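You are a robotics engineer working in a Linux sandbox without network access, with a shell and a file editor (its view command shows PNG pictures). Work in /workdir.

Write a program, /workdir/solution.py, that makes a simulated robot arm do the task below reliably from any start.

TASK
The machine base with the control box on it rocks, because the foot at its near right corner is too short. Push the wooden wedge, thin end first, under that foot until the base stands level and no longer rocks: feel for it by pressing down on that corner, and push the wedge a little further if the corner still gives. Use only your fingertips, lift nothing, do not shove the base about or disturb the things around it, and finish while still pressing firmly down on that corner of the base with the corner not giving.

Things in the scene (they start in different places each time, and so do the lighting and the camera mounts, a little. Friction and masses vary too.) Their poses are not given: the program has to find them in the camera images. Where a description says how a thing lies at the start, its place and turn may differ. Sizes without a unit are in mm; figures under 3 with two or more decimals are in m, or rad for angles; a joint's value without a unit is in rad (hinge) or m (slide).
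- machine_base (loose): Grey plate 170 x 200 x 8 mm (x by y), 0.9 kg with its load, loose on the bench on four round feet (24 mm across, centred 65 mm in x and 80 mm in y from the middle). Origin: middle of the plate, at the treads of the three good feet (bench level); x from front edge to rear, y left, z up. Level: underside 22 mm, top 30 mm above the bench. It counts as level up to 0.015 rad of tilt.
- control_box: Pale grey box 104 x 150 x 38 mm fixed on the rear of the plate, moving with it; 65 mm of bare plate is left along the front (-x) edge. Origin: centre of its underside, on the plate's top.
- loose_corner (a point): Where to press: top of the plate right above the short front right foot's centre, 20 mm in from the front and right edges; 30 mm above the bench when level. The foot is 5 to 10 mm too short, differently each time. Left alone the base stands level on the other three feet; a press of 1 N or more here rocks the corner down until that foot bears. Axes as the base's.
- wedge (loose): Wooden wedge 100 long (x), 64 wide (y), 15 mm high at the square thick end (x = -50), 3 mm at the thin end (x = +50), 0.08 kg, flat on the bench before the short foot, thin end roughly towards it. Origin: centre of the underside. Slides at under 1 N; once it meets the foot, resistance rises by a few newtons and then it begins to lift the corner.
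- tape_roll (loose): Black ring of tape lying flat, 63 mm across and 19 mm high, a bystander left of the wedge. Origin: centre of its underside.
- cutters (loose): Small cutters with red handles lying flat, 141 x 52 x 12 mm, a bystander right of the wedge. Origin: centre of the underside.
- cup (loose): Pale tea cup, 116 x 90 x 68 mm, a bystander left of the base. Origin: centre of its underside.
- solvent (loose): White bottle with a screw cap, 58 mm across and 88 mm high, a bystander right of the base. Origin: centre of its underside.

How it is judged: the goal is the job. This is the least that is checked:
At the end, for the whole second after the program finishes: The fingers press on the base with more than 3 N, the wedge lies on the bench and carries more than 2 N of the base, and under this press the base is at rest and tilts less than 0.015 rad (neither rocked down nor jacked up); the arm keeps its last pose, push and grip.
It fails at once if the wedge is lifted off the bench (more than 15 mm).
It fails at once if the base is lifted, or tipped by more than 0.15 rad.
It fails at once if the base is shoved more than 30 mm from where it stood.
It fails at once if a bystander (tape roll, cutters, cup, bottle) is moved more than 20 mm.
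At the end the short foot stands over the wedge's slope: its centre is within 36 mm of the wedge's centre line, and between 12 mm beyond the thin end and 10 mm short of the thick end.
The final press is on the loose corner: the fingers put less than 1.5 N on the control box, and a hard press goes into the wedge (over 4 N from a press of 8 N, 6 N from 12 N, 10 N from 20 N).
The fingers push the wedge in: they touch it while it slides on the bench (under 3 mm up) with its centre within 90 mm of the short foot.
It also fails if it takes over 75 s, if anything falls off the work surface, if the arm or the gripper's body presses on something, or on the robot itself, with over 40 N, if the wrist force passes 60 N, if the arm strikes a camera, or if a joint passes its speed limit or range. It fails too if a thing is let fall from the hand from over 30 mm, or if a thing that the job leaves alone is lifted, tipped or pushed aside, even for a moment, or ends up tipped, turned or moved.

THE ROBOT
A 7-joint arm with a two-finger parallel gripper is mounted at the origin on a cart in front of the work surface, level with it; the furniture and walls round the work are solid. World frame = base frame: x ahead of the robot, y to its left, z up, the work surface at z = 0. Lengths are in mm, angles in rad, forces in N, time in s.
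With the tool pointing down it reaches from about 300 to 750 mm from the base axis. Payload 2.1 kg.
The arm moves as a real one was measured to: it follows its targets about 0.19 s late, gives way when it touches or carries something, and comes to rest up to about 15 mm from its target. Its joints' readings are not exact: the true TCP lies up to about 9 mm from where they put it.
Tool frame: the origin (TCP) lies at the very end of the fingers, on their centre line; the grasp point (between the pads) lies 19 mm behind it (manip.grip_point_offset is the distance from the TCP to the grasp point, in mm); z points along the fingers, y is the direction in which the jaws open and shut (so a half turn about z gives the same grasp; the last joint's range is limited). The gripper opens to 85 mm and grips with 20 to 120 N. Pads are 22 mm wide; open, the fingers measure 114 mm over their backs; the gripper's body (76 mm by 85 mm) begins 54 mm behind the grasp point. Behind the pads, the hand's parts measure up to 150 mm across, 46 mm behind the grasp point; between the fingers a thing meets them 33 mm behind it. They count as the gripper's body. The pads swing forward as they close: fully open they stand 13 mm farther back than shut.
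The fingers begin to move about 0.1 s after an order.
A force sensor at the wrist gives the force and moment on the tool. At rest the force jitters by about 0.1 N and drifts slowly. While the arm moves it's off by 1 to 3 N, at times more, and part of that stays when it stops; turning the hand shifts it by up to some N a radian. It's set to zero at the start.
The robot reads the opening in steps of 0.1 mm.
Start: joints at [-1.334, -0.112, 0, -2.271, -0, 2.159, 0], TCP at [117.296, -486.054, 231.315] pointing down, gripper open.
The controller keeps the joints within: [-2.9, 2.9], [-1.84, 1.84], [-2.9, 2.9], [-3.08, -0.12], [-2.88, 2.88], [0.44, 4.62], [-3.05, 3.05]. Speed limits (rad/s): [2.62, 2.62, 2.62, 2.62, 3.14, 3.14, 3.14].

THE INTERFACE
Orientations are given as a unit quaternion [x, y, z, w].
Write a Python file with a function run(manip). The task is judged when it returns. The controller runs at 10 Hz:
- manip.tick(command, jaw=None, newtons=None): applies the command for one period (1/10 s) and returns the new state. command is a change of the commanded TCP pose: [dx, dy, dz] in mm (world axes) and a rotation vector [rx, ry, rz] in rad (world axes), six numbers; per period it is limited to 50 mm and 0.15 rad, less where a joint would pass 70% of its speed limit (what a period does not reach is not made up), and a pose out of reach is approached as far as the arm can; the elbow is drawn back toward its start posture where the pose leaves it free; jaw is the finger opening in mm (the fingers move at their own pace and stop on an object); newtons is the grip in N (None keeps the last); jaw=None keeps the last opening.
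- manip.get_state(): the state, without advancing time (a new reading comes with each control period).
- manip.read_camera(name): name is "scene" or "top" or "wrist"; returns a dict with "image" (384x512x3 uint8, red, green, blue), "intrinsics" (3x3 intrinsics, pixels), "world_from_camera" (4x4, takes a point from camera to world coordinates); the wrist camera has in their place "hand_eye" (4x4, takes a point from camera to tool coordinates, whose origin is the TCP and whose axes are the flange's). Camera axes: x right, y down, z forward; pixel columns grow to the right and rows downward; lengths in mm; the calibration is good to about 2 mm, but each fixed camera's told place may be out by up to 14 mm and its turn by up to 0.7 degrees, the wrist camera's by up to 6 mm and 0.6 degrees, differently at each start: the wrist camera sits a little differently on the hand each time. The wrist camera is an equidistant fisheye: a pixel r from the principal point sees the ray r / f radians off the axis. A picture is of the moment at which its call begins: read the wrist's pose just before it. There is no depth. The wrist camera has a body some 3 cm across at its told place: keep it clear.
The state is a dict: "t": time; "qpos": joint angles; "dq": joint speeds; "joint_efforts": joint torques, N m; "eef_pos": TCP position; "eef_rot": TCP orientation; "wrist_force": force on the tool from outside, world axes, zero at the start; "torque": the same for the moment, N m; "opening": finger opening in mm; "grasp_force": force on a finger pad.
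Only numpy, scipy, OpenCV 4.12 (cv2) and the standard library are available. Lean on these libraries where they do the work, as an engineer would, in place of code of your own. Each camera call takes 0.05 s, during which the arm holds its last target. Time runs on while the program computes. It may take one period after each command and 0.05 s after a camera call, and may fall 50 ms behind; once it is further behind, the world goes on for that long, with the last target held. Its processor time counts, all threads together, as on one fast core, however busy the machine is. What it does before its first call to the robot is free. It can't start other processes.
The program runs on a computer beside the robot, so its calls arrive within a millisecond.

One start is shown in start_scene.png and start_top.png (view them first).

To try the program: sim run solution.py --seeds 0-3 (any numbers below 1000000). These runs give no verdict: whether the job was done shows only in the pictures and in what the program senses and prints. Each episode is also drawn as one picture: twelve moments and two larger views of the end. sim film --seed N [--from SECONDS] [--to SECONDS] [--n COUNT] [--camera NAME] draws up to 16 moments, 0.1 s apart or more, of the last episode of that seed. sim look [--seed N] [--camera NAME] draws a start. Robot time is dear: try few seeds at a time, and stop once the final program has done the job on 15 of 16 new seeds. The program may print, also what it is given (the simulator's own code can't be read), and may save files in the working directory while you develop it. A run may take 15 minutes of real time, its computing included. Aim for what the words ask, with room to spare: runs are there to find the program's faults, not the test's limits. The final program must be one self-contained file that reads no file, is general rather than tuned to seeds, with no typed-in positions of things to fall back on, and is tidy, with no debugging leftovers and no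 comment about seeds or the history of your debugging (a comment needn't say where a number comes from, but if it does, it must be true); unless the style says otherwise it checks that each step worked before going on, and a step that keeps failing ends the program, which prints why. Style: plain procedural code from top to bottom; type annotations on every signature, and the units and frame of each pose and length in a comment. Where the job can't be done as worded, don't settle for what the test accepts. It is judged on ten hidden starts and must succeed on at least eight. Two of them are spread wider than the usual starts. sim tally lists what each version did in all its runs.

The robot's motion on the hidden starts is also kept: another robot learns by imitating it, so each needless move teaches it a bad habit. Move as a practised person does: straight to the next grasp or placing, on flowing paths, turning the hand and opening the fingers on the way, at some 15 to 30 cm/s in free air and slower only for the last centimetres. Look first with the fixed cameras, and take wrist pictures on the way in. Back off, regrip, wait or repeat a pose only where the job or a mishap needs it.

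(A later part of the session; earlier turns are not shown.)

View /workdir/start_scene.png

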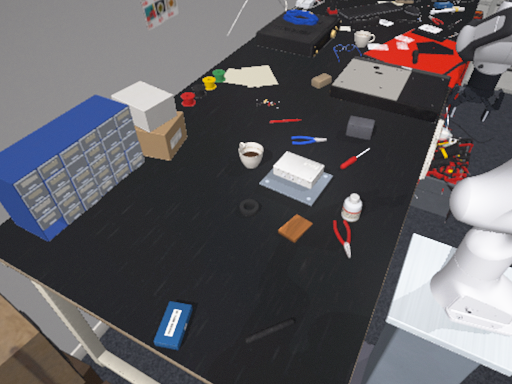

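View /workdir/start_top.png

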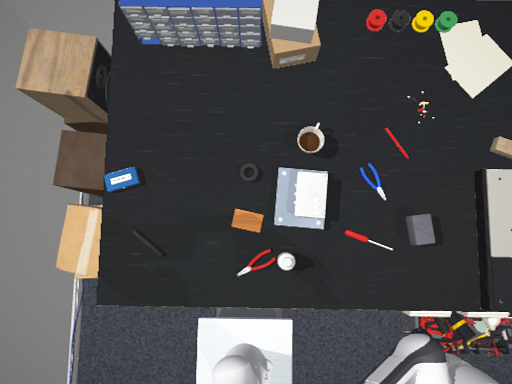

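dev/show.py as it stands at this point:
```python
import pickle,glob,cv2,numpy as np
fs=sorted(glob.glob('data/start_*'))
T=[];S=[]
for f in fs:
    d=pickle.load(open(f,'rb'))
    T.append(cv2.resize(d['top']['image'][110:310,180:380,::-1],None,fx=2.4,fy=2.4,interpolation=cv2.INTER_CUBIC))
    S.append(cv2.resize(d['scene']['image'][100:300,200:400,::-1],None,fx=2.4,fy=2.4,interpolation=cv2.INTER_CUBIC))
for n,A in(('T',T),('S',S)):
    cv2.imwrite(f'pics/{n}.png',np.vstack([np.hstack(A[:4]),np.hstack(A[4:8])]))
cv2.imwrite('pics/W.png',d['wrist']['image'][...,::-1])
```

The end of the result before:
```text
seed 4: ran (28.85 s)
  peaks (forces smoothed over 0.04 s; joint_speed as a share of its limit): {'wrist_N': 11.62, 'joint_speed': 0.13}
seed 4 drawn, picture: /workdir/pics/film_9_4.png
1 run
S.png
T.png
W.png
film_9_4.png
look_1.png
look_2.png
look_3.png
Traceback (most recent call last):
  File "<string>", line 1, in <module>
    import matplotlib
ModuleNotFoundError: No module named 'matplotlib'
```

View /workdir/pics/film_9_4.png

```bash
cd /workdir; cat > dev/dump.py <<'E'
import pickle,sys,numpy as np,cv2
from scipy.spatial.transform import Rotation as R
d=pickle.load(open(sys.argv[1],'rb'))
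np.set_printoptions(precision=2,suppress=True,linewidth=200,floatmode='fixed')
print(d['B'],d['W'])
for i,s in enumerate(d['log']):
    if s['tag']=='fly' and i%3: continue
    r=R.from_quat(s['eef_rot']); e=(r*(R.from_euler('z',s['yaw'])*R.from_euler('x',np.pi)).inv()).as_rotvec()
    Z=R.from_euler('z',-d['B'][2])
    print(f"{s['t']:.2f}",s['tag'],Z.apply(s['eef_pos']),'err',Z.apply(s['cmd']-s['eef_pos']),'F',Z.apply(s['wrist_force']),'M',Z.apply(s['torque']),'r',e*57.3)
I=[cv2.putText(p['image'][...,::-1].copy(),p['tag'],(5,20),0,.6,(0,255,0)) for p in d['pics']]
while len(I)%4: I.append(I[0]*0)
cv2.imwrite('pics/W.png',np.vstack([np.hstack(I[i:i+4]) for i in range(0,len(I),4)]))
E
python3 dev/dump.py data/exp_0.pkl
```

View /workdir/pics/W.png

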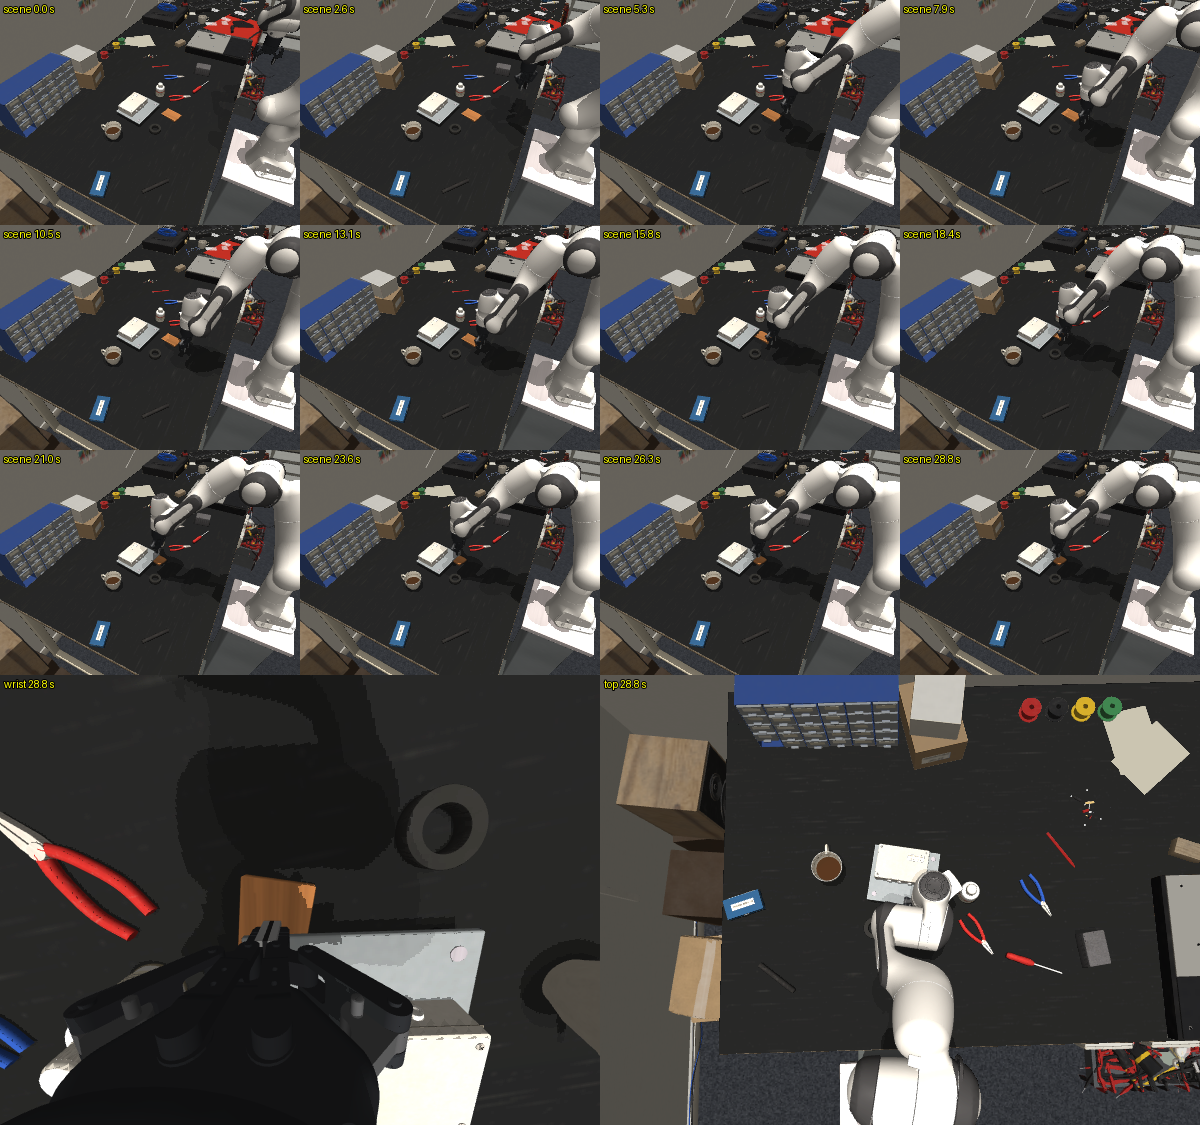

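```text
[679.84 -38.73  -0.18] [490.05 -87.44  -0.31]
0.15 fly [ 203.35 -456.62  230.58] err [ 0.33  0.68 -0.17] F [0.06 0.00 0.12] M [0.00 0.00 0.00] r [ 0.09  0.02 -0.09]
0.45 fly [ 204.02 -455.00  229.32] err [ 4.24  8.85 -1.43] F [-0.23  0.29  0.36] M [-0.02  0.01  0.00] r [ 0.24  0.08 -1.32]
0.75 fly [ 211.43 -442.78  222.47] err [ 6.24 16.69  0.27] F [-0.38  0.09 -0.08] M [-0.03 -0.03 -0.00] r [ 1.07  0.42 -2.75]
1.05 fly [ 223.48 -419.98  216.34] err [ 7.64 22.57 -0.98] F [0.24 0.74 0.51] M [-0.03 -0.02  0.00] r [ 1.29  0.76 -3.61]
1.35 fly [ 237.80 -388.98  208.59] err [10.03 27.20 -2.38] F [ 0.58  0.10 -0.20] M [-0.02 -0.02  0.01] r [ 1.17  1.20 -4.09]
1.65 fly [ 255.37 -351.21  198.92] err [11.66 30.34 -3.23] F [-0.25 -0.93  0.37] M [-0.02 -0.04  0.01] r [ 1.01  1.55 -4.42]
1.95 fly [ 275.69 -308.02  188.25] err [12.22 31.68 -4.01] F [-0.19 -0.15  0.92] M [-0.01 -0.03 -0.00] r [ 0.91  1.60 -4.70]
2.25 fly [ 297.02 -261.77  176.92] err [12.70 31.90 -4.62] F [-0.02 -0.63  0.05] M [ 0.02 -0.05 -0.00] r [ 0.73  1.62 -4.85]
2.55 fly [ 318.58 -214.36  165.32] err [13.07 31.24 -5.04] F [-0.07 -0.41 -0.20] M [ 0.01 -0.04  0.00] r [ 0.49  1.60 -4.84]
2.85 fly [ 339.13 -167.78  154.85] err [13.79 30.01 -6.23] F [ 0.55  0.33 -0.28] M [ 0.04 -0.04 -0.00] r [ 0.16  1.44 -4.45]
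3.15 fly [ 357.59 -123.95  147.27] err [15.18 28.49 -9.52] F [0.22 0.33 0.81] M [ 0.05  0.00 -0.01] r [-0.37  1.06 -3.64]
3.45 fly [373.45 -84.36 135.87] err [16.94 26.47 -7.77] F [ 1.92 -0.09  0.19] M [ 0.05 -0.02 -0.00] r [-0.54  0.84 -2.61]
3.75 fly [387.42 -48.62 125.89] err [17.60 21.91 -5.82] F [0.45 0.15 0.29] M [ 0.07  0.02 -0.01] r [-0.34  0.57 -2.10]
4.05 fly [401.08 -18.78 119.11] err [14.78 15.19 -4.98] F [ 0.05  0.21 -0.98] M [0.04 0.02 0.00] r [ 0.26  0.34 -1.70]
4.35 fly [410.57   1.65 113.62] err [11.58  8.15 -2.93] F [ 0.37  0.07 -0.54] M [0.01 0.02 0.00] r [ 0.41  0.40 -0.85]
4.65 hold [415.39  12.01 110.62] err [ 8.02  0.49 -0.62] F [ 0.78  0.35 -0.07] M [0.03 0.01 0.00] r [0.46 0.49 0.13]
4.75 hold [415.92  12.51 110.23] err [ 7.50 -0.00 -0.23] F [0.63 0.15 0.14] M [0.03 0.01 0.00] r [0.49 0.52 0.24]
4.85 hold [416.16  12.31 110.09] err [ 7.26  0.20 -0.09] F [0.55 0.14 0.27] M [ 0.01  0.00 -0.01] r [0.51 0.54 0.27]
4.95 hold [416.28  11.99 110.09] err [ 7.14  0.52 -0.09] F [0.38 0.17 0.08] M [0.01 0.01 0.00] r [0.53 0.54 0.26]
5.05 hold [416.31  11.87 110.13] err [ 7.10  0.64 -0.13] F [ 0.47  0.16 -0.03] M [ 0.01  0.01 -0.02] r [0.53 0.53 0.26]
5.15 hold [416.32  11.88 110.17] err [ 7.10  0.63 -0.17] F [0.35 0.32 0.05] M [ 0.01  0.02 -0.01] r [0.53 0.53 0.27]
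5.25 hold [416.34  11.95 110.24] err [ 7.08  0.55 -0.24] F [ 0.50  0.19 -0.02] M [ 0.02  0.03 -0.00] r [0.54 0.52 0.27]
5.35 hold [416.35  12.03 110.26] err [ 7.07  0.47 -0.26] F [0.44 0.10 0.08] M [ 0.01  0.02 -0.01] r [0.54 0.52 0.28]
5.50 desc [416.32  12.09 110.24] err [ 7.09  0.42 -1.72] F [0.46 0.16 0.11] M [0.01 0.01 0.01] r [0.55 0.53 0.28]
5.60 desc [416.49  12.11 110.00] err [ 6.93  0.39 -5.55] F [0.47 0.36 0.16] M [ 0.02  0.03 -0.02] r [0.54 0.51 0.28]
5.70 desc [417.03  12.07 108.86] err [  6.39   0.43 -10.58] F [0.60 0.03 0.67] M [ 0.01  0.04 -0.01] r [0.51 0.44 0.28]
5.80 desc [417.91  12.04 105.98] err [  5.51   0.46 -15.42] F [0.54 0.18 0.82] M [0.02 0.03 0.00] r [0.48 0.37 0.28]
5.95 desc [419.02  12.12  98.03] err [  4.39   0.38 -16.24] F [ 0.13 -0.28 -0.26] M [0.00 0.02 0.03] r [0.50 0.39 0.28]
6.05 desc [419.64  12.11  91.79] err [  3.77   0.39 -19.29] F [ 0.80  0.35 -0.17] M [0.02 0.00 0.01] r [0.52 0.43 0.27]
6.15 desc [420.43  12.02  84.48] err [  2.99   0.48 -21.27] F [ 0.64  0.09 -0.35] M [0.00 0.01 0.01] r [0.51 0.41 0.27]
6.25 desc [420.72  11.90  75.83] err [  2.70   0.61 -21.39] F [0.14 0.15 0.36] M [0.03 0.00 0.01] r [0.50 0.41 0.26]
6.40 desc [420.29  11.87  62.28] err [  3.13   0.63 -15.56] F [ 0.82 -0.14 -0.11] M [0.01 0.02 0.01] r [0.55 0.54 0.25]
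6.50 desc [420.13  11.89  55.00] err [  3.28   0.61 -14.45] F [ 0.21  0.46 -0.29] M [ 0.00  0.04 -0.01] r [0.58 0.60 0.24]
6.60 desc [420.15  11.86  48.55] err [  3.27   0.65 -12.07] F [ 0.37  0.26 -0.02] M [0.01 0.00 0.01] r [0.58 0.60 0.24]
6.70 desc [419.94  11.88  42.88] err [ 3.47  0.62 -7.88] F [ 0.74 -0.14 -0.36] M [ 0.02 -0.02  0.00] r [0.58 0.62 0.24]
6.85 hold [419.26  12.01  37.05] err [ 4.16  0.50 -2.05] F [ 0.45  0.28 -0.30] M [0.02 0.00 0.01] r [0.63 0.71 0.22]
6.95 hold [419.03  12.06  35.55] err [ 4.39  0.44 -0.55] F [0.66 0.18 0.09] M [-0.00 -0.00  0.00] r [0.65 0.74 0.22]
7.05 hold [419.14  12.05  35.40] err [ 4.27  0.45 -0.40] F [0.58 0.00 0.20] M [0.00 0.01 0.02] r [0.63 0.72 0.23]
7.15 hold [419.25  12.02  35.42] err [ 4.16  0.49 -0.42] F [ 0.61 -0.12  0.16] M [0.00 0.00 0.00] r [0.60 0.71 0.24]
7.25 hold [419.25  12.02  35.39] err [ 4.17  0.48 -0.39] F [ 0.59 -0.01  0.07] M [ 0.01 -0.00 -0.01] r [0.58 0.71 0.26]
7.40 touch [419.28  11.96  35.37] err [ 4.14  0.54 -2.37] F [0.65 0.03 0.17] M [0.03 0.00 0.01] r [0.55 0.71 0.27]
7.50 touch [419.48  11.91  35.33] err [ 3.94  0.59 -4.33] F [ 0.48 -0.02  0.19] M [ 0.01  0.00 -0.01] r [0.53 0.67 0.27]
7.60 touch [419.76  11.88  34.77] err [ 3.66  0.63 -5.77] F [0.56 0.17 0.36] M [0.02 0.01 0.02] r [0.51 0.61 0.27]
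7.70 touch [419.77  11.86  33.36] err [ 3.64  0.64 -6.36] F [0.70 0.15 0.11] M [ 0.01  0.01 -0.01] r [0.52 0.59 0.27]
7.80 touch [419.68  11.90  31.42] err [ 3.74  0.60 -6.42] F [ 0.91  0.12 -0.27] M [0.01 0.00 0.01] r [0.53 0.58 0.25]
7.90 touch [419.46  11.96  29.22] err [ 3.95  0.54 -6.22] F [ 0.81  0.61 -0.01] M [ 0.03  0.01 -0.01] r [0.55 0.59 0.25]
8.00 touch [419.27  12.02  27.03] err [ 4.15  0.48 -6.03] F [0.26 0.69 0.03] M [0.02 0.02 0.00] r [0.57 0.60 0.24]
8.10 touch [419.05  12.04  24.90] err [ 4.37  0.46 -5.90] F [ 0.40 -0.14 -0.24] M [0.02 0.00 0.02] r [0.59 0.61 0.23]
8.20 touch [418.89  12.04  22.89] err [ 4.52  0.46 -5.89] F [ 0.66 -0.04 -0.16] M [ 0.01 -0.00  0.01] r [0.59 0.60 0.22]
8.30 touch [418.72  12.06  20.91] err [ 4.69  0.45 -5.91] F [0.48 0.52 0.32] M [ 0.03  0.01 -0.01] r [0.60 0.60 0.22]
8.40 touch [418.58  12.07  18.94] err [ 4.84  0.43 -5.94] F [ 0.09  0.22 -0.08] M [ 0.01  0.01 -0.00] r [0.59 0.60 0.22]
8.50 touch [418.39  12.08  16.98] err [ 5.02  0.43 -5.98] F [-0.13  0.10 -0.03] M [0.03 0.02 0.01] r [0.59 0.59 0.21]
8.60 touch [418.15  12.05  14.97] err [ 5.27  0.46 -5.97] F [ 0.33 -0.21 -0.26] M [ 0.02 -0.01  0.00] r [0.59 0.60 0.20]
8.70 touch [417.96  12.04  13.00] err [ 5.46  0.46 -6.00] F [ 0.58  0.03 -0.01] M [ 0.01  0.01 -0.01] r [0.59 0.59 0.21]
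8.80 touch [417.73  12.03  11.02] err [ 5.69  0.47 -6.02] F [0.67 0.12 0.18] M [0.02 0.00 0.01] r [0.59 0.59 0.20]
8.90 touch [417.48  12.05   9.05] err [ 5.93  0.46 -6.05] F [0.58 0.37 0.20] M [ 0.01  0.01 -0.01] r [0.59 0.59 0.21]
9.00 touch [417.25  12.05   7.07] err [ 6.17  0.45 -6.07] F [ 0.61 -0.01 -0.08] M [0.02 0.03 0.01] r [0.59 0.59 0.20]
9.10 touch [416.99  12.04   5.11] err [ 6.43  0.46 -6.11] F [ 0.63 -0.10  0.49] M [ 0.01  0.02 -0.01] r [0.59 0.58 0.20]
9.20 touch [416.75  12.02   3.15] err [ 6.66  0.48 -6.15] F [0.12 0.27 0.54] M [ 0.01  0.02 -0.01] r [0.59 0.58 0.20]
9.30 touch [416.85  12.02   2.15] err [ 6.57  0.49 -7.15] F [-4.80  0.71  7.68] M [ 0.16  1.51 -0.07] r [0.57 0.54 0.16]
9.40 hold [416.89  12.04   2.14] err [ 6.53  0.46 -7.14] F [-4.46 -0.42  8.87] M [-0.25  1.36 -0.05] r [0.54 0.54 0.10]
9.50 hold [416.84  12.04   2.13] err [ 6.58  0.46 -7.13] F [-4.29 -0.06  8.72] M [-0.10  1.33 -0.05] r [0.52 0.55 0.09]
9.60 hold [416.82  12.04   2.11] err [ 6.59  0.46 -7.11] F [-4.31  0.10  8.68] M [-0.05  1.31 -0.05] r [0.51 0.56 0.09]
9.70 hold [416.84  12.01   2.11] err [ 6.57  0.49 -7.11] F [-4.29  0.04  9.10] M [-0.07  1.32 -0.04] r [0.49 0.56 0.10]
9.85 rise [416.82  12.03   2.10] err [ 6.59  0.47 -6.10] F [-4.27 -0.05  9.08] M [-0.07  1.33 -0.05] r [0.47 0.56 0.12]
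9.95 rise [416.81  12.04   2.09] err [ 6.61  0.46 -5.09] F [-4.24 -0.05  9.15] M [-0.06  1.34 -0.07] r [0.46 0.57 0.13]
10.05 rise [416.81  12.02   2.09] err [ 6.60  0.48 -4.09] F [-4.40  0.04  9.28] M [-0.07  1.35 -0.07] r [0.45 0.57 0.13]
10.15 rise [416.84  12.02   2.11] err [ 6.58  0.49 -3.11] F [-4.37  0.05  9.30] M [-0.09  1.35 -0.06] r [0.44 0.56 0.14]
10.25 rise [416.83  12.04   2.11] err [ 6.59  0.46 -2.11] F [-4.24  0.12  8.96] M [-0.06  1.33 -0.06] r [0.43 0.57 0.15]
10.35 rise [416.82  12.03   2.11] err [ 6.60  0.47 -1.11] F [-4.13  0.12  8.22] M [-0.06  1.33 -0.07] r [0.42 0.57 0.16]
10.45 rise [416.83  12.04   2.12] err [ 6.58  0.46 -0.12] F [-4.16  0.07  7.57] M [-0.03  1.29 -0.05] r [0.41 0.57 0.17]
10.55 rise [416.86  12.02   2.15] err [6.56 0.48 0.85] F [-4.02  0.09  7.00] M [-0.03  1.26 -0.05] r [0.40 0.57 0.17]
10.65 rise [416.84  12.02   2.14] err [6.58 0.48 1.86] F [-4.01  0.08  6.29] M [-0.01  1.23 -0.06] r [0.39 0.57 0.18]
10.75 rise [416.91  12.04   2.21] err [6.50 0.46 2.79] F [-3.89  0.18  5.56] M [-0.01  1.20 -0.05] r [0.38 0.56 0.20]
10.85 rise [416.91  12.06   2.20] err [6.50 0.44 3.80] F [-3.86  0.26  4.92] M [ 0.02  1.18 -0.05] r [0.37 0.56 0.21]
10.95 rise [416.91  12.03   2.22] err [6.50 0.47 4.78] F [-3.72  0.20  4.35] M [ 0.01  1.17 -0.05] r [0.36 0.56 0.21]
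11.05 rise [416.94  12.01   2.25] err [6.47 0.49 5.75] F [-2.86  0.32  3.18] M [ 0.02  0.89 -0.04] r [0.35 0.56 0.21]
11.15 rise [417.56  11.99   2.52] err [5.86 0.51 6.48] F [ 0.28 -0.02  0.23] M [0.02 0.03 0.00] r [0.33 0.51 0.22]
11.25 rise [419.33  11.87   3.31] err [4.09 0.64 6.69] F [0.23 0.09 0.06] M [ 0.02  0.02 -0.02] r [0.29 0.35 0.20]
11.35 rise [420.61  11.74   3.89] err [2.81 0.76 7.11] F [ 0.11  0.01 -0.05] M [0.01 0.04 0.01] r [0.26 0.23 0.19]
11.45 rise [421.31  11.67   4.38] err [2.11 0.83 7.62] F [ 0.37  0.41 -0.04] M [0.02 0.03 0.00] r [0.24 0.15 0.18]
11.55 rise [421.77  11.68   4.97] err [1.65 0.82 8.03] F [ 0.24  0.27 -0.06] M [0.04 0.03 0.01] r [0.22 0.07 0.19]
11.65 rise [422.40  11.67   5.78] err [1.02 0.83 8.22] F [ 0.53  0.25 -0.19] M [ 0.04  0.04 -0.01] r [ 0.19 -0.03  0.20]
11.75 rise [423.06  11.68   6.67] err [0.35 0.82 8.33] F [ 0.57  0.31 -0.10] M [0.02 0.04 0.02] r [ 0.16 -0.15  0.21]
11.85 push [423.73  11.67   7.62] err [1.89 0.83 7.45] F [ 0.45 -0.08  0.22] M [0.01 0.05 0.01] r [ 0.13 -0.25  0.21]
11.95 push [424.25  11.62   8.41] err [3.56 0.88 6.58] F [0.31 0.03 0.36] M [0.04 0.04 0.01] r [ 0.10 -0.32  0.21]
12.05 push [425.20  11.61   9.01] err [4.82 0.90 5.78] F [ 0.31 -0.10  0.03] M [ 0.04  0.07 -0.01] r [ 0.09 -0.36  0.22]
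12.15 push [426.74  11.56   9.83] err [5.48 0.94 4.68] F [0.27 0.06 0.11] M [ 0.03  0.04 -0.01] r [ 0.07 -0.40  0.22]
12.25 push [428.65  11.48  10.87] err [5.77 1.02 3.23] F [ 0.47  0.64 -0.27] M [ 0.02  0.04 -0.01] r [ 0.05 -0.47  0.21]
12.35 push [430.56  11.46  11.91] err [6.05 1.04 1.63] F [0.74 0.14 0.51] M [ 0.03  0.05 -0.00] r [ 0.03 -0.53  0.20]
12.45 push [432.41  11.43  12.94] err [ 6.40  1.07 -0.12] F [0.38 0.05 0.01] M [ 0.03  0.05 -0.01] r [ 0.01 -0.60  0.20]
12.55 push [434.25  11.39  13.82] err [ 6.76  1.11 -1.88] F [ 0.54  0.06 -0.05] M [ 0.03  0.05 -0.02] r [-0.01 -0.67  0.20]
12.65 push [436.08  11.43  14.07] err [ 7.13  1.07 -3.13] F [0.53 0.35 0.37] M [0.04 0.05 0.01] r [-0.02 -0.71  0.20]
12.75 push [438.02  11.45  13.66] err [ 7.39  1.05 -3.76] F [-0.11  0.03  0.30] M [0.02 0.05 0.02] r [-0.03 -0.73  0.20]
12.90 push [440.92  11.45  12.24] err [ 6.70  1.05 -3.32] F [ 0.40 -0.02  0.20] M [0.02 0.06 0.01] r [-0.02 -0.73  0.18]
13.00 push [442.51  11.44  11.17] err [ 7.30  1.06 -3.02] F [0.47 0.18 0.24] M [0.03 0.06 0.00] r [-0.01 -0.70  0.17]
13.10 push [444.44  11.45  10.29] err [ 7.58  1.05 -2.75] F [0.23 0.26 0.05] M [ 0.01  0.06 -0.00] r [-0.01 -0.70  0.17]
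13.20 push [446.51  11.48   9.53] err [ 7.70  1.03 -2.46] F [0.44 0.44 0.08] M [ 0.02  0.04 -0.02] r [-0.01 -0.70  0.16]
13.30 push [448.73  11.52   8.92] err [ 7.69  0.99 -2.22] F [0.28 0.42 0.41] M [ 0.03  0.03 -0.01] r [-0.00 -0.70  0.16]
13.40 push [450.91  11.54   8.42] err [ 7.71  0.96 -1.99] F [0.09 0.28 0.12] M [0.02 0.04 0.01] r [-0.00 -0.69  0.15]
13.50 push [453.15  11.50   8.04] err [ 7.66  1.01 -1.81] F [ 0.05  0.06 -0.02] M [0.02 0.05 0.01] r [-0.00 -0.69  0.14]
13.60 push [455.30  11.50   7.74] err [ 7.72  1.00 -1.65] F [-0.04  0.09  0.24] M [ 0.01  0.11 -0.01] r [ 0.00 -0.67  0.14]
13.70 push [457.34  11.47   7.59] err [ 7.88  1.03 -1.59] F [-0.12  0.42  0.30] M [0.00 0.12 0.00] r [ 0.00 -0.66  0.12]
13.80 push [459.41  11.50   7.51] err [ 8.00  1.00 -1.58] F [ 0.10 -0.13  0.24] M [-0.00  0.11 -0.02] r [ 0.00 -0.65  0.12]
13.95 push [462.50  11.47   7.44] err [ 7.11  1.03 -1.57] F [0.19 0.04 0.24] M [ 0.02  0.12 -0.03] r [-0.00 -0.65  0.11]
14.05 push [464.22  11.52   7.34] err [ 7.60  0.98 -1.52] F [0.09 0.23 0.45] M [ 0.01  0.12 -0.01] r [-0.00 -0.64  0.11]
14.15 push [466.07  11.53   7.28] err [ 7.94  0.97 -1.49] F [0.23 0.33 0.44] M [-0.01  0.11 -0.00] r [-0.00 -0.64  0.11]
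14.25 push [468.14  11.50   7.30] err [ 8.08  1.01 -1.53] F [0.24 0.02 0.06] M [ 0.00  0.10 -0.01] r [-0.00 -0.64  0.10]
14.35 push [470.26  11.49   7.26] err [ 8.16  1.01 -1.52] F [-0.18  0.05  0.23] M [ 0.01  0.12 -0.00] r [-0.01 -0.64  0.10]
14.45 push [472.47  11.53   7.26] err [ 8.15  0.97 -1.55] F [ 0.34 -0.37  0.68] M [ 0.03  0.12 -0.01] r [-0.01 -0.64  0.10]
14.55 push [474.70  11.49   7.29] err [ 8.12  1.01 -1.59] F [0.07 0.13 0.60] M [ 0.03  0.10 -0.02] r [-0.01 -0.64  0.09]
14.65 push [476.90  11.51   7.26] err [ 8.11  0.99 -1.60] F [0.10 0.17 0.52] M [0.01 0.11 0.00] r [-0.01 -0.64  0.08]
14.75 push [479.08  11.51   7.23] err [ 8.14  0.99 -1.59] F [ 0.21 -0.10  0.22] M [0.02 0.12 0.00] r [-0.01 -0.64  0.08]
14.85 push [481.26  11.49   7.21] err [ 8.16  1.01 -1.58] F [ 0.20 -0.27  0.42] M [ 0.01  0.12 -0.01] r [-0.01 -0.64  0.07]
15.00 push [484.42  11.51   7.14] err [ 7.20  0.99 -1.52] F [ 0.21 -0.22  0.29] M [ 0.00  0.10 -0.00] r [-0.01 -0.64  0.07]
15.10 push [486.12  11.54   7.03] err [ 7.69  0.96 -1.42] F [ 0.04 -0.09  0.13] M [-0.00  0.11  0.01] r [-0.01 -0.63  0.06]
15.20 push [487.93  11.49   6.96] err [ 8.09  1.02 -1.34] F [ 0.27 -0.16  0.24] M [ 0.00  0.12 -0.01] r [-0.02 -0.63  0.05]
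15.30 push [490.01  11.50   7.01] err [ 8.21  1.00 -1.36] F [0.35 0.30 0.00] M [0.01 0.10 0.00] r [-0.02 -0.63  0.05]
15.40 push [492.15  11.51   6.99] err [ 8.27  1.00 -1.33] F [ 0.23 -0.30  0.38] M [ 0.01  0.11 -0.01] r [-0.02 -0.63  0.04]
15.50 push [494.33  11.54   7.00] err [ 8.29  0.97 -1.32] F [-0.03  0.10  0.23] M [ 0.03  0.11 -0.00] r [-0.02 -0.62  0.04]
15.60 push [496.54  11.54   7.02] err [ 8.27  0.96 -1.32] F [0.13 0.24 0.46] M [ 0.01  0.12 -0.01] r [-0.02 -0.62  0.04]
15.70 push [498.74  11.51   7.04] err [ 8.28  0.99 -1.33] F [-0.06 -0.22  0.55] M [ 0.01  0.12 -0.00] r [-0.02 -0.62  0.03]
15.80 push [500.92  11.52   7.03] err [ 8.30  0.98 -1.31] F [-0.15  0.13  0.37] M [ 0.02  0.11 -0.01] r [-0.02 -0.62  0.02]
15.90 push [503.08  11.49   7.04] err [ 8.34  1.01 -1.30] F [ 0.10 -0.30  0.49] M [ 0.01  0.11 -0.00] r [-0.02 -0.62  0.02]
16.05 push [506.23  11.52   7.03] err [ 7.39  0.98 -1.28] F [-0.25 -0.23  0.05] M [ 0.00  0.09 -0.01] r [-0.02 -0.62  0.01]
16.15 push [507.98  11.49   7.00] err [ 7.84  1.02 -1.24] F [-0.20 -0.09  0.48] M [ 0.02  0.12 -0.02] r [-0.02 -0.62  0.00]
16.25 push [509.82  11.50   7.02] err [ 8.19  1.00 -1.24] F [-0.49 -0.24  0.06] M [0.00 0.10 0.01] r [-0.02 -0.61 -0.00]
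16.35 push [511.86  11.53   7.03] err [ 8.36  0.97 -1.24] F [-0.24 -0.20  0.00] M [-0.00  0.10 -0.01] r [-0.02 -0.61 -0.00]
16.45 push [514.00  11.56   7.04] err [ 8.42  0.94 -1.24] F [0.05 0.16 0.34] M [0.00 0.11 0.01] r [-0.02 -0.61 -0.00]
16.55 push [516.17  11.51   7.04] err [ 8.44  0.99 -1.22] F [ 0.22 -0.44  0.25] M [ 0.02  0.11 -0.01] r [-0.02 -0.61 -0.01]
16.65 push [518.37  11.53   7.06] err [ 8.45  0.97 -1.23] F [0.48 0.10 0.05] M [0.02 0.11 0.00] r [-0.02 -0.61 -0.02]
16.75 push [520.58  11.54   7.07] err [ 8.43  0.96 -1.23] F [0.17 0.00 0.16] M [0.01 0.12 0.00] r [-0.03 -0.61 -0.02]
16.85 push [522.76  11.55   7.09] err [ 8.46  0.95 -1.24] F [-0.09  0.16  0.38] M [0.00 0.11 0.00] r [-0.02 -0.61 -0.02]
16.95 push [524.95  11.58   7.10] err [ 8.47  0.92 -1.25] F [-0.04  0.14  0.40] M [ 0.02  0.11 -0.00] r [-0.02 -0.61 -0.03]
17.10 push [528.11  11.56   7.10] err [ 7.50  0.94 -1.25] F [-0.00  0.06  0.34] M [0.03 0.10 0.02] r [-0.03 -0.61 -0.04]
17.20 push [529.83  11.56   7.05] err [ 7.99  0.94 -1.20] F [0.02 0.08 0.73] M [ 0.01  0.11 -0.00] r [-0.03 -0.61 -0.04]
17.30 push [531.64  11.60   7.05] err [ 8.38  0.90 -1.19] F [-0.19  0.22  0.27] M [0.02 0.10 0.01] r [-0.02 -0.60 -0.04]
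17.40 push [533.69  11.59   7.08] err [ 8.52  0.91 -1.20] F [ 0.31 -0.06  0.22] M [0.02 0.10 0.01] r [-0.02 -0.60 -0.05]
17.50 push [535.82  11.59   7.06] err [ 8.60  0.92 -1.18] F [0.30 0.29 0.40] M [ 0.02  0.11 -0.00] r [-0.02 -0.60 -0.05]
17.60 push [538.04  11.59   7.09] err [ 8.58  0.91 -1.20] F [0.27 0.15 0.29] M [0.01 0.11 0.01] r [-0.02 -0.60 -0.06]
17.70 push [540.21  11.62   7.09] err [ 8.60  0.89 -1.20] F [0.39 0.39 0.24] M [ 0.02  0.10 -0.02] r [-0.02 -0.60 -0.06]
17.80 push [542.43  11.61   7.12] err [ 8.59  0.90 -1.23] F [0.19 0.09 0.65] M [ 0.02  0.10 -0.00] r [-0.02 -0.60 -0.07]
17.90 push [544.61  11.63   7.11] err [ 8.61  0.87 -1.22] F [-0.16  0.52 -0.03] M [ 0.01  0.09 -0.00] r [-0.02 -0.60 -0.07]
18.00 push [546.82  11.60   7.15] err [ 8.59  0.90 -1.25] F [0.20 0.28 0.03] M [0.00 0.11 0.00] r [-0.02 -0.60 -0.08]
18.15 push [549.94  11.63   7.12] err [ 7.68  0.87 -1.24] F [0.29 0.06 0.73] M [ 0.02  0.14 -0.00] r [-0.02 -0.60 -0.09]
18.25 push [551.08  11.57   7.10] err [ 8.74  0.93 -1.21] F [-0.91 -0.23  0.66] M [ 0.01  0.42 -0.01] r [-0.01 -0.50 -0.09]
18.35 hold [551.52  11.58   7.14] err [ 8.30  0.92 -1.26] F [-1.46 -0.33  1.06] M [ 0.02  0.58 -0.01] r [ 0.02 -0.32 -0.09]
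18.45 hold [551.67  11.57   7.17] err [ 8.14  0.93 -1.28] F [-2.03 -0.09  1.70] M [-0.01  0.66 -0.01] r [ 0.04 -0.18 -0.09]
18.55 hold [551.64  11.56   7.14] err [ 8.17  0.94 -1.26] F [-1.81 -0.13  1.59] M [ 0.01  0.66 -0.02] r [ 0.05 -0.11 -0.09]
18.65 hold [551.68  11.52   7.19] err [ 8.13  0.98 -1.31] F [-1.82 -0.19  1.64] M [ 0.01  0.63 -0.01] r [ 0.05 -0.10 -0.09]
18.75 hold [551.64  11.57   7.16] err [ 8.18  0.94 -1.28] F [-1.87 -0.19  1.60] M [ 0.01  0.63 -0.03] r [ 0.05 -0.10 -0.09]
18.90 up [551.67  11.55   7.19] err [7.87 0.95 0.24] F [-1.92 -0.21  1.55] M [-0.01  0.62 -0.01] r [ 0.05 -0.10 -0.09]
19.00 up [552.02  10.93   7.37] err [6.76 1.57 4.23] F [-1.01 -0.59  0.18] M [-0.12  0.43 -0.00] r [ 0.02 -0.12 -0.14]
19.10 up [552.42  10.33   7.68] err [ 5.23  2.17 10.09] F [-0.75 -0.44 -1.14] M [-0.05  0.41  0.00] r [-0.01 -0.14 -0.19]
19.20 up [552.48  10.45   8.03] err [ 3.82  2.05 17.21] F [-0.92 -0.40 -1.25] M [-0.05  0.40 -0.02] r [ 0.01 -0.02 -0.18]
19.30 up [552.56  10.75   9.41] err [ 2.26  1.75 23.98] F [-0.32 -0.09 -1.60] M [0.05 0.38 0.01] r [ 0.03  0.12 -0.15]
19.40 up [552.78  11.18  13.71] err [ 0.56  1.32 27.81] F [-1.08  0.13 -1.32] M [0.06 0.34 0.00] r [ 0.02  0.18 -0.09]
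19.50 up [554.47  11.41  21.69] err [-2.49  1.09 27.32] F [ 0.27 -0.33 -0.22] M [0.02 0.01 0.00] r [-0.04 -0.04 -0.06]
19.60 up [556.18  11.31  31.86] err [-5.32  1.20 23.31] F [ 0.21 -0.60  0.51] M [0.01 0.03 0.00] r [-0.10 -0.27 -0.06]
19.70 up [557.14  11.14  41.57] err [-7.04  1.36 17.78] F [ 0.40 -0.73  0.31] M [ 0.02  0.04 -0.01] r [-0.15 -0.39 -0.07]
19.80 up [557.63  11.07  49.31] err [-7.81  1.43 11.58] F [-0.23  0.22  0.39] M [0.04 0.05 0.01] r [-0.18 -0.46 -0.06]
19.90 over [557.78  11.01  54.26] err [-6.26  1.28  6.63] F [0.63 0.02 0.75] M [0.01 0.06 0.02] r [-0.20 -0.50 -0.07]
20.00 over [557.75  10.97  56.26] err [-1.61  0.75  4.63] F [0.49 0.14 0.38] M [ 0.03  0.03 -0.01] r [-0.21 -0.50 -0.07]
20.10 over [557.64  10.99  56.35] err [ 5.31 -0.09  4.54] F [ 0.36  0.21 -0.12] M [ 0.05  0.06 -0.00] r [-0.21 -0.48 -0.06]
20.20 over [558.13  10.65  56.84] err [13.08 -0.76  4.05] F [ 0.21  0.12 -0.15] M [0.02 0.07 0.01] r [-0.22 -0.48 -0.09]
20.30 over [561.08   9.96  59.04] err [19.13 -1.18  1.84] F [-0.05 -0.44  0.30] M [0.03 0.09 0.00] r [-0.25 -0.53 -0.16]
20.40 over [567.14   9.14  61.75] err [22.07 -1.45 -0.86] F [0.73 0.17 0.21] M [0.03 0.05 0.01] r [-0.30 -0.63 -0.24]
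20.50 over [575.04   8.19  63.63] err [22.43 -1.51 -2.74] F [-0.19 -0.42  0.67] M [0.02 0.07 0.00] r [-0.35 -0.72 -0.34]
20.60 over [583.46   7.33  64.25] err [20.82 -1.48 -3.36] F [ 0.69 -0.37  0.41] M [0.02 0.04 0.01] r [-0.38 -0.75 -0.42]
20.70 over [591.38   6.51  63.84] err [17.53 -1.23 -2.95] F [ 0.46 -0.29  0.10] M [0.01 0.05 0.01] r [-0.40 -0.73 -0.51]
20.80 over [598.11   5.88  62.90] err [12.49 -0.81 -2.02] F [ 0.51 -0.46  0.49] M [ 0.03  0.02 -0.00] r [-0.42 -0.69 -0.57]
20.90 hold [602.97   5.48  61.79] err [ 7.64 -0.41 -0.90] F [ 0.46 -0.26  0.04] M [ 0.02  0.03 -0.00] r [-0.43 -0.65 -0.61]
21.00 hold [605.69   5.39  60.78] err [ 4.92 -0.32  0.11] F [0.23 0.08 0.01] M [0.02 0.04 0.01] r [-0.43 -0.61 -0.62]
21.10 hold [606.75   5.35  60.11] err [ 3.85 -0.29  0.77] F [-0.02  0.12  0.26] M [ 0.03  0.04 -0.01] r [-0.42 -0.57 -0.63]
21.20 hold [607.10   5.35  59.89] err [ 3.50 -0.28  1.00] F [0.05 0.08 0.14] M [ 0.04  0.05 -0.01] r [-0.42 -0.54 -0.63]
21.30 hold [607.19   5.34  59.98] err [ 3.41 -0.27  0.90] F [0.04 0.04 0.25] M [0.01 0.04 0.00] r [-0.42 -0.54 -0.63]
21.45 press [607.28   5.35  60.08] err [ 3.32 -0.28 -0.20] F [0.09 0.01 0.26] M [0.02 0.06 0.01] r [-0.42 -0.53 -0.63]
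21.55 press [607.23   5.37  59.98] err [ 3.38 -0.30 -1.09] F [-0.08  0.10  0.27] M [ 0.02  0.06 -0.00] r [-0.41 -0.53 -0.62]
21.65 press [607.06   5.35  59.55] err [ 3.55 -0.29 -1.67] F [0.16 0.25 0.40] M [0.03 0.06 0.01] r [-0.41 -0.49 -0.62]
21.75 press [606.73   5.37  58.76] err [ 3.88 -0.30 -1.88] F [-0.02  0.16  0.32] M [0.02 0.06 0.00] r [-0.40 -0.42 -0.62]
21.85 press [606.22   5.34  57.70] err [ 4.39 -0.27 -1.81] F [-0.08  0.18  0.26] M [0.02 0.06 0.01] r [-0.38 -0.32 -0.62]
22.00 press [605.69   5.34  56.22] err [ 4.92 -0.27 -1.33] F [0.43 0.25 0.23] M [ 0.03  0.05 -0.00] r [-0.35 -0.19 -0.63]
22.10 press [605.49   5.40  55.47] err [ 5.12 -0.33 -1.58] F [0.32 0.16 0.32] M [0.02 0.05 0.01] r [-0.34 -0.12 -0.62]
22.20 press [605.31   5.37  54.77] err [ 5.30 -0.30 -1.88] F [0.55 0.23 0.12] M [0.03 0.03 0.01] r [-0.33 -0.07 -0.62]
22.30 press [605.04   5.40  53.95] err [ 5.56 -0.33 -2.06] F [ 0.65  0.14 -0.01] M [0.03 0.02 0.01] r [-0.32  0.00 -0.62]
22.40 press [604.79   5.32  53.08] err [ 5.82 -0.25 -2.20] F [0.65 0.28 0.39] M [0.03 0.01 0.00] r [-0.31  0.08 -0.63]
22.55 press [604.41   5.35  51.72] err [ 6.20 -0.29 -1.83] F [0.43 0.15 0.05] M [0.04 0.03 0.01] r [-0.29  0.19 -0.62]
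22.65 press [604.24   5.35  50.99] err [ 6.37 -0.28 -2.10] F [0.31 0.17 0.12] M [0.03 0.03 0.01] r [-0.28  0.24 -0.62]
22.75 press [604.02   5.34  50.23] err [ 6.58 -0.27 -2.34] F [0.13 0.16 0.26] M [ 0.03  0.04 -0.00] r [-0.27  0.31 -0.63]
22.85 press [603.78   5.35  49.41] err [ 6.82 -0.28 -2.52] F [ 0.19 -0.05  0.00] M [0.02 0.01 0.01] r [-0.26  0.38 -0.62]
22.95 press [603.51   5.35  48.50] err [ 7.09 -0.28 -2.62] F [ 0.65  0.07 -0.09] M [0.03 0.01 0.00] r [-0.24  0.45 -0.62]
23.10 press [603.16   5.36  47.20] err [ 7.45 -0.29 -2.31] F [0.36 0.09 0.14] M [ 0.02  0.01 -0.01] r [-0.22  0.56 -0.62]
23.20 press [602.94   5.35  46.40] err [ 7.67 -0.28 -2.52] F [0.31 0.19 0.26] M [0.02 0.01 0.01] r [-0.21  0.63 -0.62]
23.30 press [602.76   5.33  45.67] err [ 7.85 -0.26 -2.79] F [0.23 0.13 0.29] M [0.02 0.03 0.01] r [-0.20  0.69 -0.62]
23.40 press [602.51   5.37  44.84] err [ 8.09 -0.30 -2.96] F [ 0.29 -0.16  0.08] M [0.02 0.01 0.02] r [-0.19  0.75 -0.62]
23.50 press [602.39   5.39  43.97] err [ 8.22 -0.32 -3.09] F [0.28 0.02 0.28] M [0.02 0.02 0.00] r [-0.18  0.80 -0.62]
23.65 press [602.29   5.34  42.54] err [ 8.31 -0.27 -2.65] F [ 0.28 -0.03 -0.03] M [ 0.01  0.03 -0.00] r [-0.18  0.82 -0.62]
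23.75 press [602.33   5.38  41.71] err [ 8.27 -0.31 -2.82] F [ 0.23 -0.01  0.20] M [0.02 0.03 0.02] r [-0.17  0.82 -0.62]
23.85 press [602.32   5.34  40.89] err [ 8.28 -0.27 -3.01] F [ 0.46 -0.06  0.33] M [ 0.03  0.02 -0.01] r [-0.17  0.83 -0.63]
23.95 press [602.32   5.36  39.96] err [ 8.29 -0.29 -3.08] F [ 0.30 -0.15  0.04] M [ 0.04  0.00 -0.00] r [-0.17  0.83 -0.62]
24.05 press [602.33   5.42  39.00] err [ 8.28 -0.35 -3.11] F [0.50 0.28 0.27] M [0.03 0.02 0.00] r [-0.17  0.82 -0.62]
24.20 press [602.30   5.40  37.53] err [ 8.30 -0.33 -2.64] F [0.32 0.01 0.06] M [0.03 0.01 0.01] r [-0.16  0.83 -0.62]
24.30 press [602.32   5.42  36.74] err [ 8.28 -0.35 -2.85] F [0.33 0.02 0.23] M [0.02 0.02 0.00] r [-0.16  0.83 -0.62]
24.40 press [602.36   5.42  35.94] err [ 8.25 -0.35 -3.05] F [0.29 0.09 0.06] M [ 0.03  0.03 -0.01] r [-0.16  0.83 -0.62]
24.50 press [602.35   5.44  35.03] err [ 8.26 -0.38 -3.14] F [ 0.43  0.22 -0.10] M [0.05 0.03 0.01] r [-0.16  0.83 -0.62]
24.60 press [602.36   5.43  34.10] err [ 8.24 -0.36 -3.21] F [ 0.30  0.32 -0.05] M [ 0.03  0.03 -0.01] r [-0.16  0.82 -0.62]
24.75 press [602.50   5.42  33.24] err [ 8.11 -0.35 -3.35] F [-1.46  0.04  2.91] M [-0.02  0.61  0.00] r [-0.16  0.81 -0.62]
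24.85 press [602.49   5.45  33.20] err [ 8.12 -0.39 -4.31] F [-1.72  0.12  2.71] M [0.00 0.62 0.02] r [-0.16  0.81 -0.62]
24.95 press [602.46   5.45  33.16] err [ 8.15 -0.38 -5.27] F [-1.76  0.03  2.87] M [-0.01  0.60  0.02] r [-0.16  0.81 -0.62]
25.05 press [602.46   5.43  33.16] err [ 8.15 -0.36 -6.28] F [-1.71  0.03  3.23] M [-0.00  0.60 -0.01] r [-0.16  0.81 -0.62]
25.15 press [602.45   5.45  33.14] err [ 8.15 -0.38 -7.25] F [-1.87  0.01  3.90] M [0.02 0.61 0.02] r [-0.16  0.81 -0.62]
25.30 press [602.44   5.46  33.10] err [ 8.17 -0.39 -8.21] F [-1.79  0.00  4.18] M [ 0.00  0.62 -0.01] r [-0.16  0.82 -0.62]
25.40 press [602.40   5.47  33.05] err [ 8.21 -0.40 -9.16] F [-1.71 -0.07  4.66] M [-0.01  0.60 -0.01] r [-0.16  0.82 -0.62]
25.50 press [602.41   5.42  33.03] err [  8.20  -0.36 -10.15] F [-1.67 -0.15  5.16] M [-0.03  0.58 -0.00] r [-0.16  0.82 -0.62]
25.60 press [602.36   5.46  32.95] err [  8.25  -0.40 -11.07] F [-1.80 -0.13  5.76] M [-0.03  0.61  0.01] r [-0.16  0.83 -0.62]
25.70 press [602.35   5.44  32.90] err [  8.26  -0.37 -12.02] F [-1.90 -0.15  6.30] M [-0.03  0.68  0.01] r [-0.16  0.83 -0.62]
25.85 press [602.35   5.45  32.87] err [  8.26  -0.38 -12.98] F [-2.15 -0.11  6.88] M [-0.03  0.73 -0.01] r [-0.16  0.83 -0.61]
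25.95 press [602.38   5.49  32.85] err [  8.23  -0.42 -13.96] F [-2.44 -0.15  7.64] M [-0.04  0.80  0.00] r [-0.16  0.83 -0.61]
26.05 press [602.35   5.42  32.77] err [  8.26  -0.35 -14.89] F [-2.73 -0.09  8.15] M [-0.04  0.88  0.00] r [-0.16  0.83 -0.62]
26.15 press [602.33   5.44  32.73] err [  8.27  -0.37 -15.84] F [-2.81 -0.05  8.78] M [-0.05  0.92  0.01] r [-0.16  0.83 -0.62]
26.25 press [602.34   5.42  32.70] err [  8.27  -0.35 -16.81] F [-3.07 -0.03  9.29] M [-0.03  1.00  0.00] r [-0.16  0.83 -0.62]
26.40 press [602.35   5.41  32.67] err [  8.25  -0.34 -17.78] F [-3.33 -0.21  9.77] M [-0.05  1.04  0.01] r [-0.16  0.83 -0.62]
26.50 press [602.35   5.42  32.63] err [  8.26  -0.35 -18.74] F [-3.62 -0.11 10.42] M [-0.06  1.13 -0.00] r [-0.16  0.83 -0.62]
26.60 hold [602.35   5.46  32.58] err [  8.26  -0.39 -18.70] F [-3.77 -0.10 10.93] M [-0.05  1.18  0.01] r [-0.16  0.83 -0.62]
26.70 hold [602.32   5.41  32.59] err [  8.29  -0.34 -18.70] F [-3.74 -0.13 10.82] M [-0.03  1.17 -0.00] r [-0.16  0.83 -0.62]
26.80 hold [602.34   5.41  32.59] err [  8.26  -0.35 -18.71] F [-3.74 -0.12 10.94] M [-0.05  1.17 -0.00] r [-0.16  0.83 -0.62]
26.90 hold [602.35   5.40  32.58] err [  8.26  -0.33 -18.70] F [-3.77 -0.13 10.91] M [-0.03  1.19 -0.00] r [-0.16  0.83 -0.62]
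27.00 hold [602.33   5.39  32.58] err [  8.27  -0.32 -18.70] F [-3.65 -0.09 10.89] M [-0.05  1.18  0.01] r [-0.16  0.83 -0.62]
27.10 hold [602.33   5.42  32.57] err [  8.28  -0.35 -18.68] F [-3.74 -0.07 10.87] M [-0.07  1.17  0.01] r [-0.16  0.83 -0.62]
27.20 hold [602.34   5.45  32.58] err [  8.27  -0.38 -18.69] F [-3.72 -0.18 10.85] M [-0.06  1.18  0.01] r [-0.16  0.83 -0.61]
27.30 hold [602.35   5.43  32.59] err [  8.26  -0.37 -18.70] F [-3.74 -0.11 10.90] M [-0.06  1.17 -0.01] r [-0.16  0.83 -0.62]
27.40 hold [602.35   5.39  32.59] err [  8.26  -0.32 -18.70] F [-3.75 -0.09 10.87] M [-0.06  1.17 -0.01] r [-0.16  0.83 -0.62]
27.50 hold [602.35   5.44  32.59] err [  8.25  -0.37 -18.71] F [-3.71 -0.11 10.97] M [-0.04  1.17 -0.00] r [-0.16  0.83 -0.62]
```

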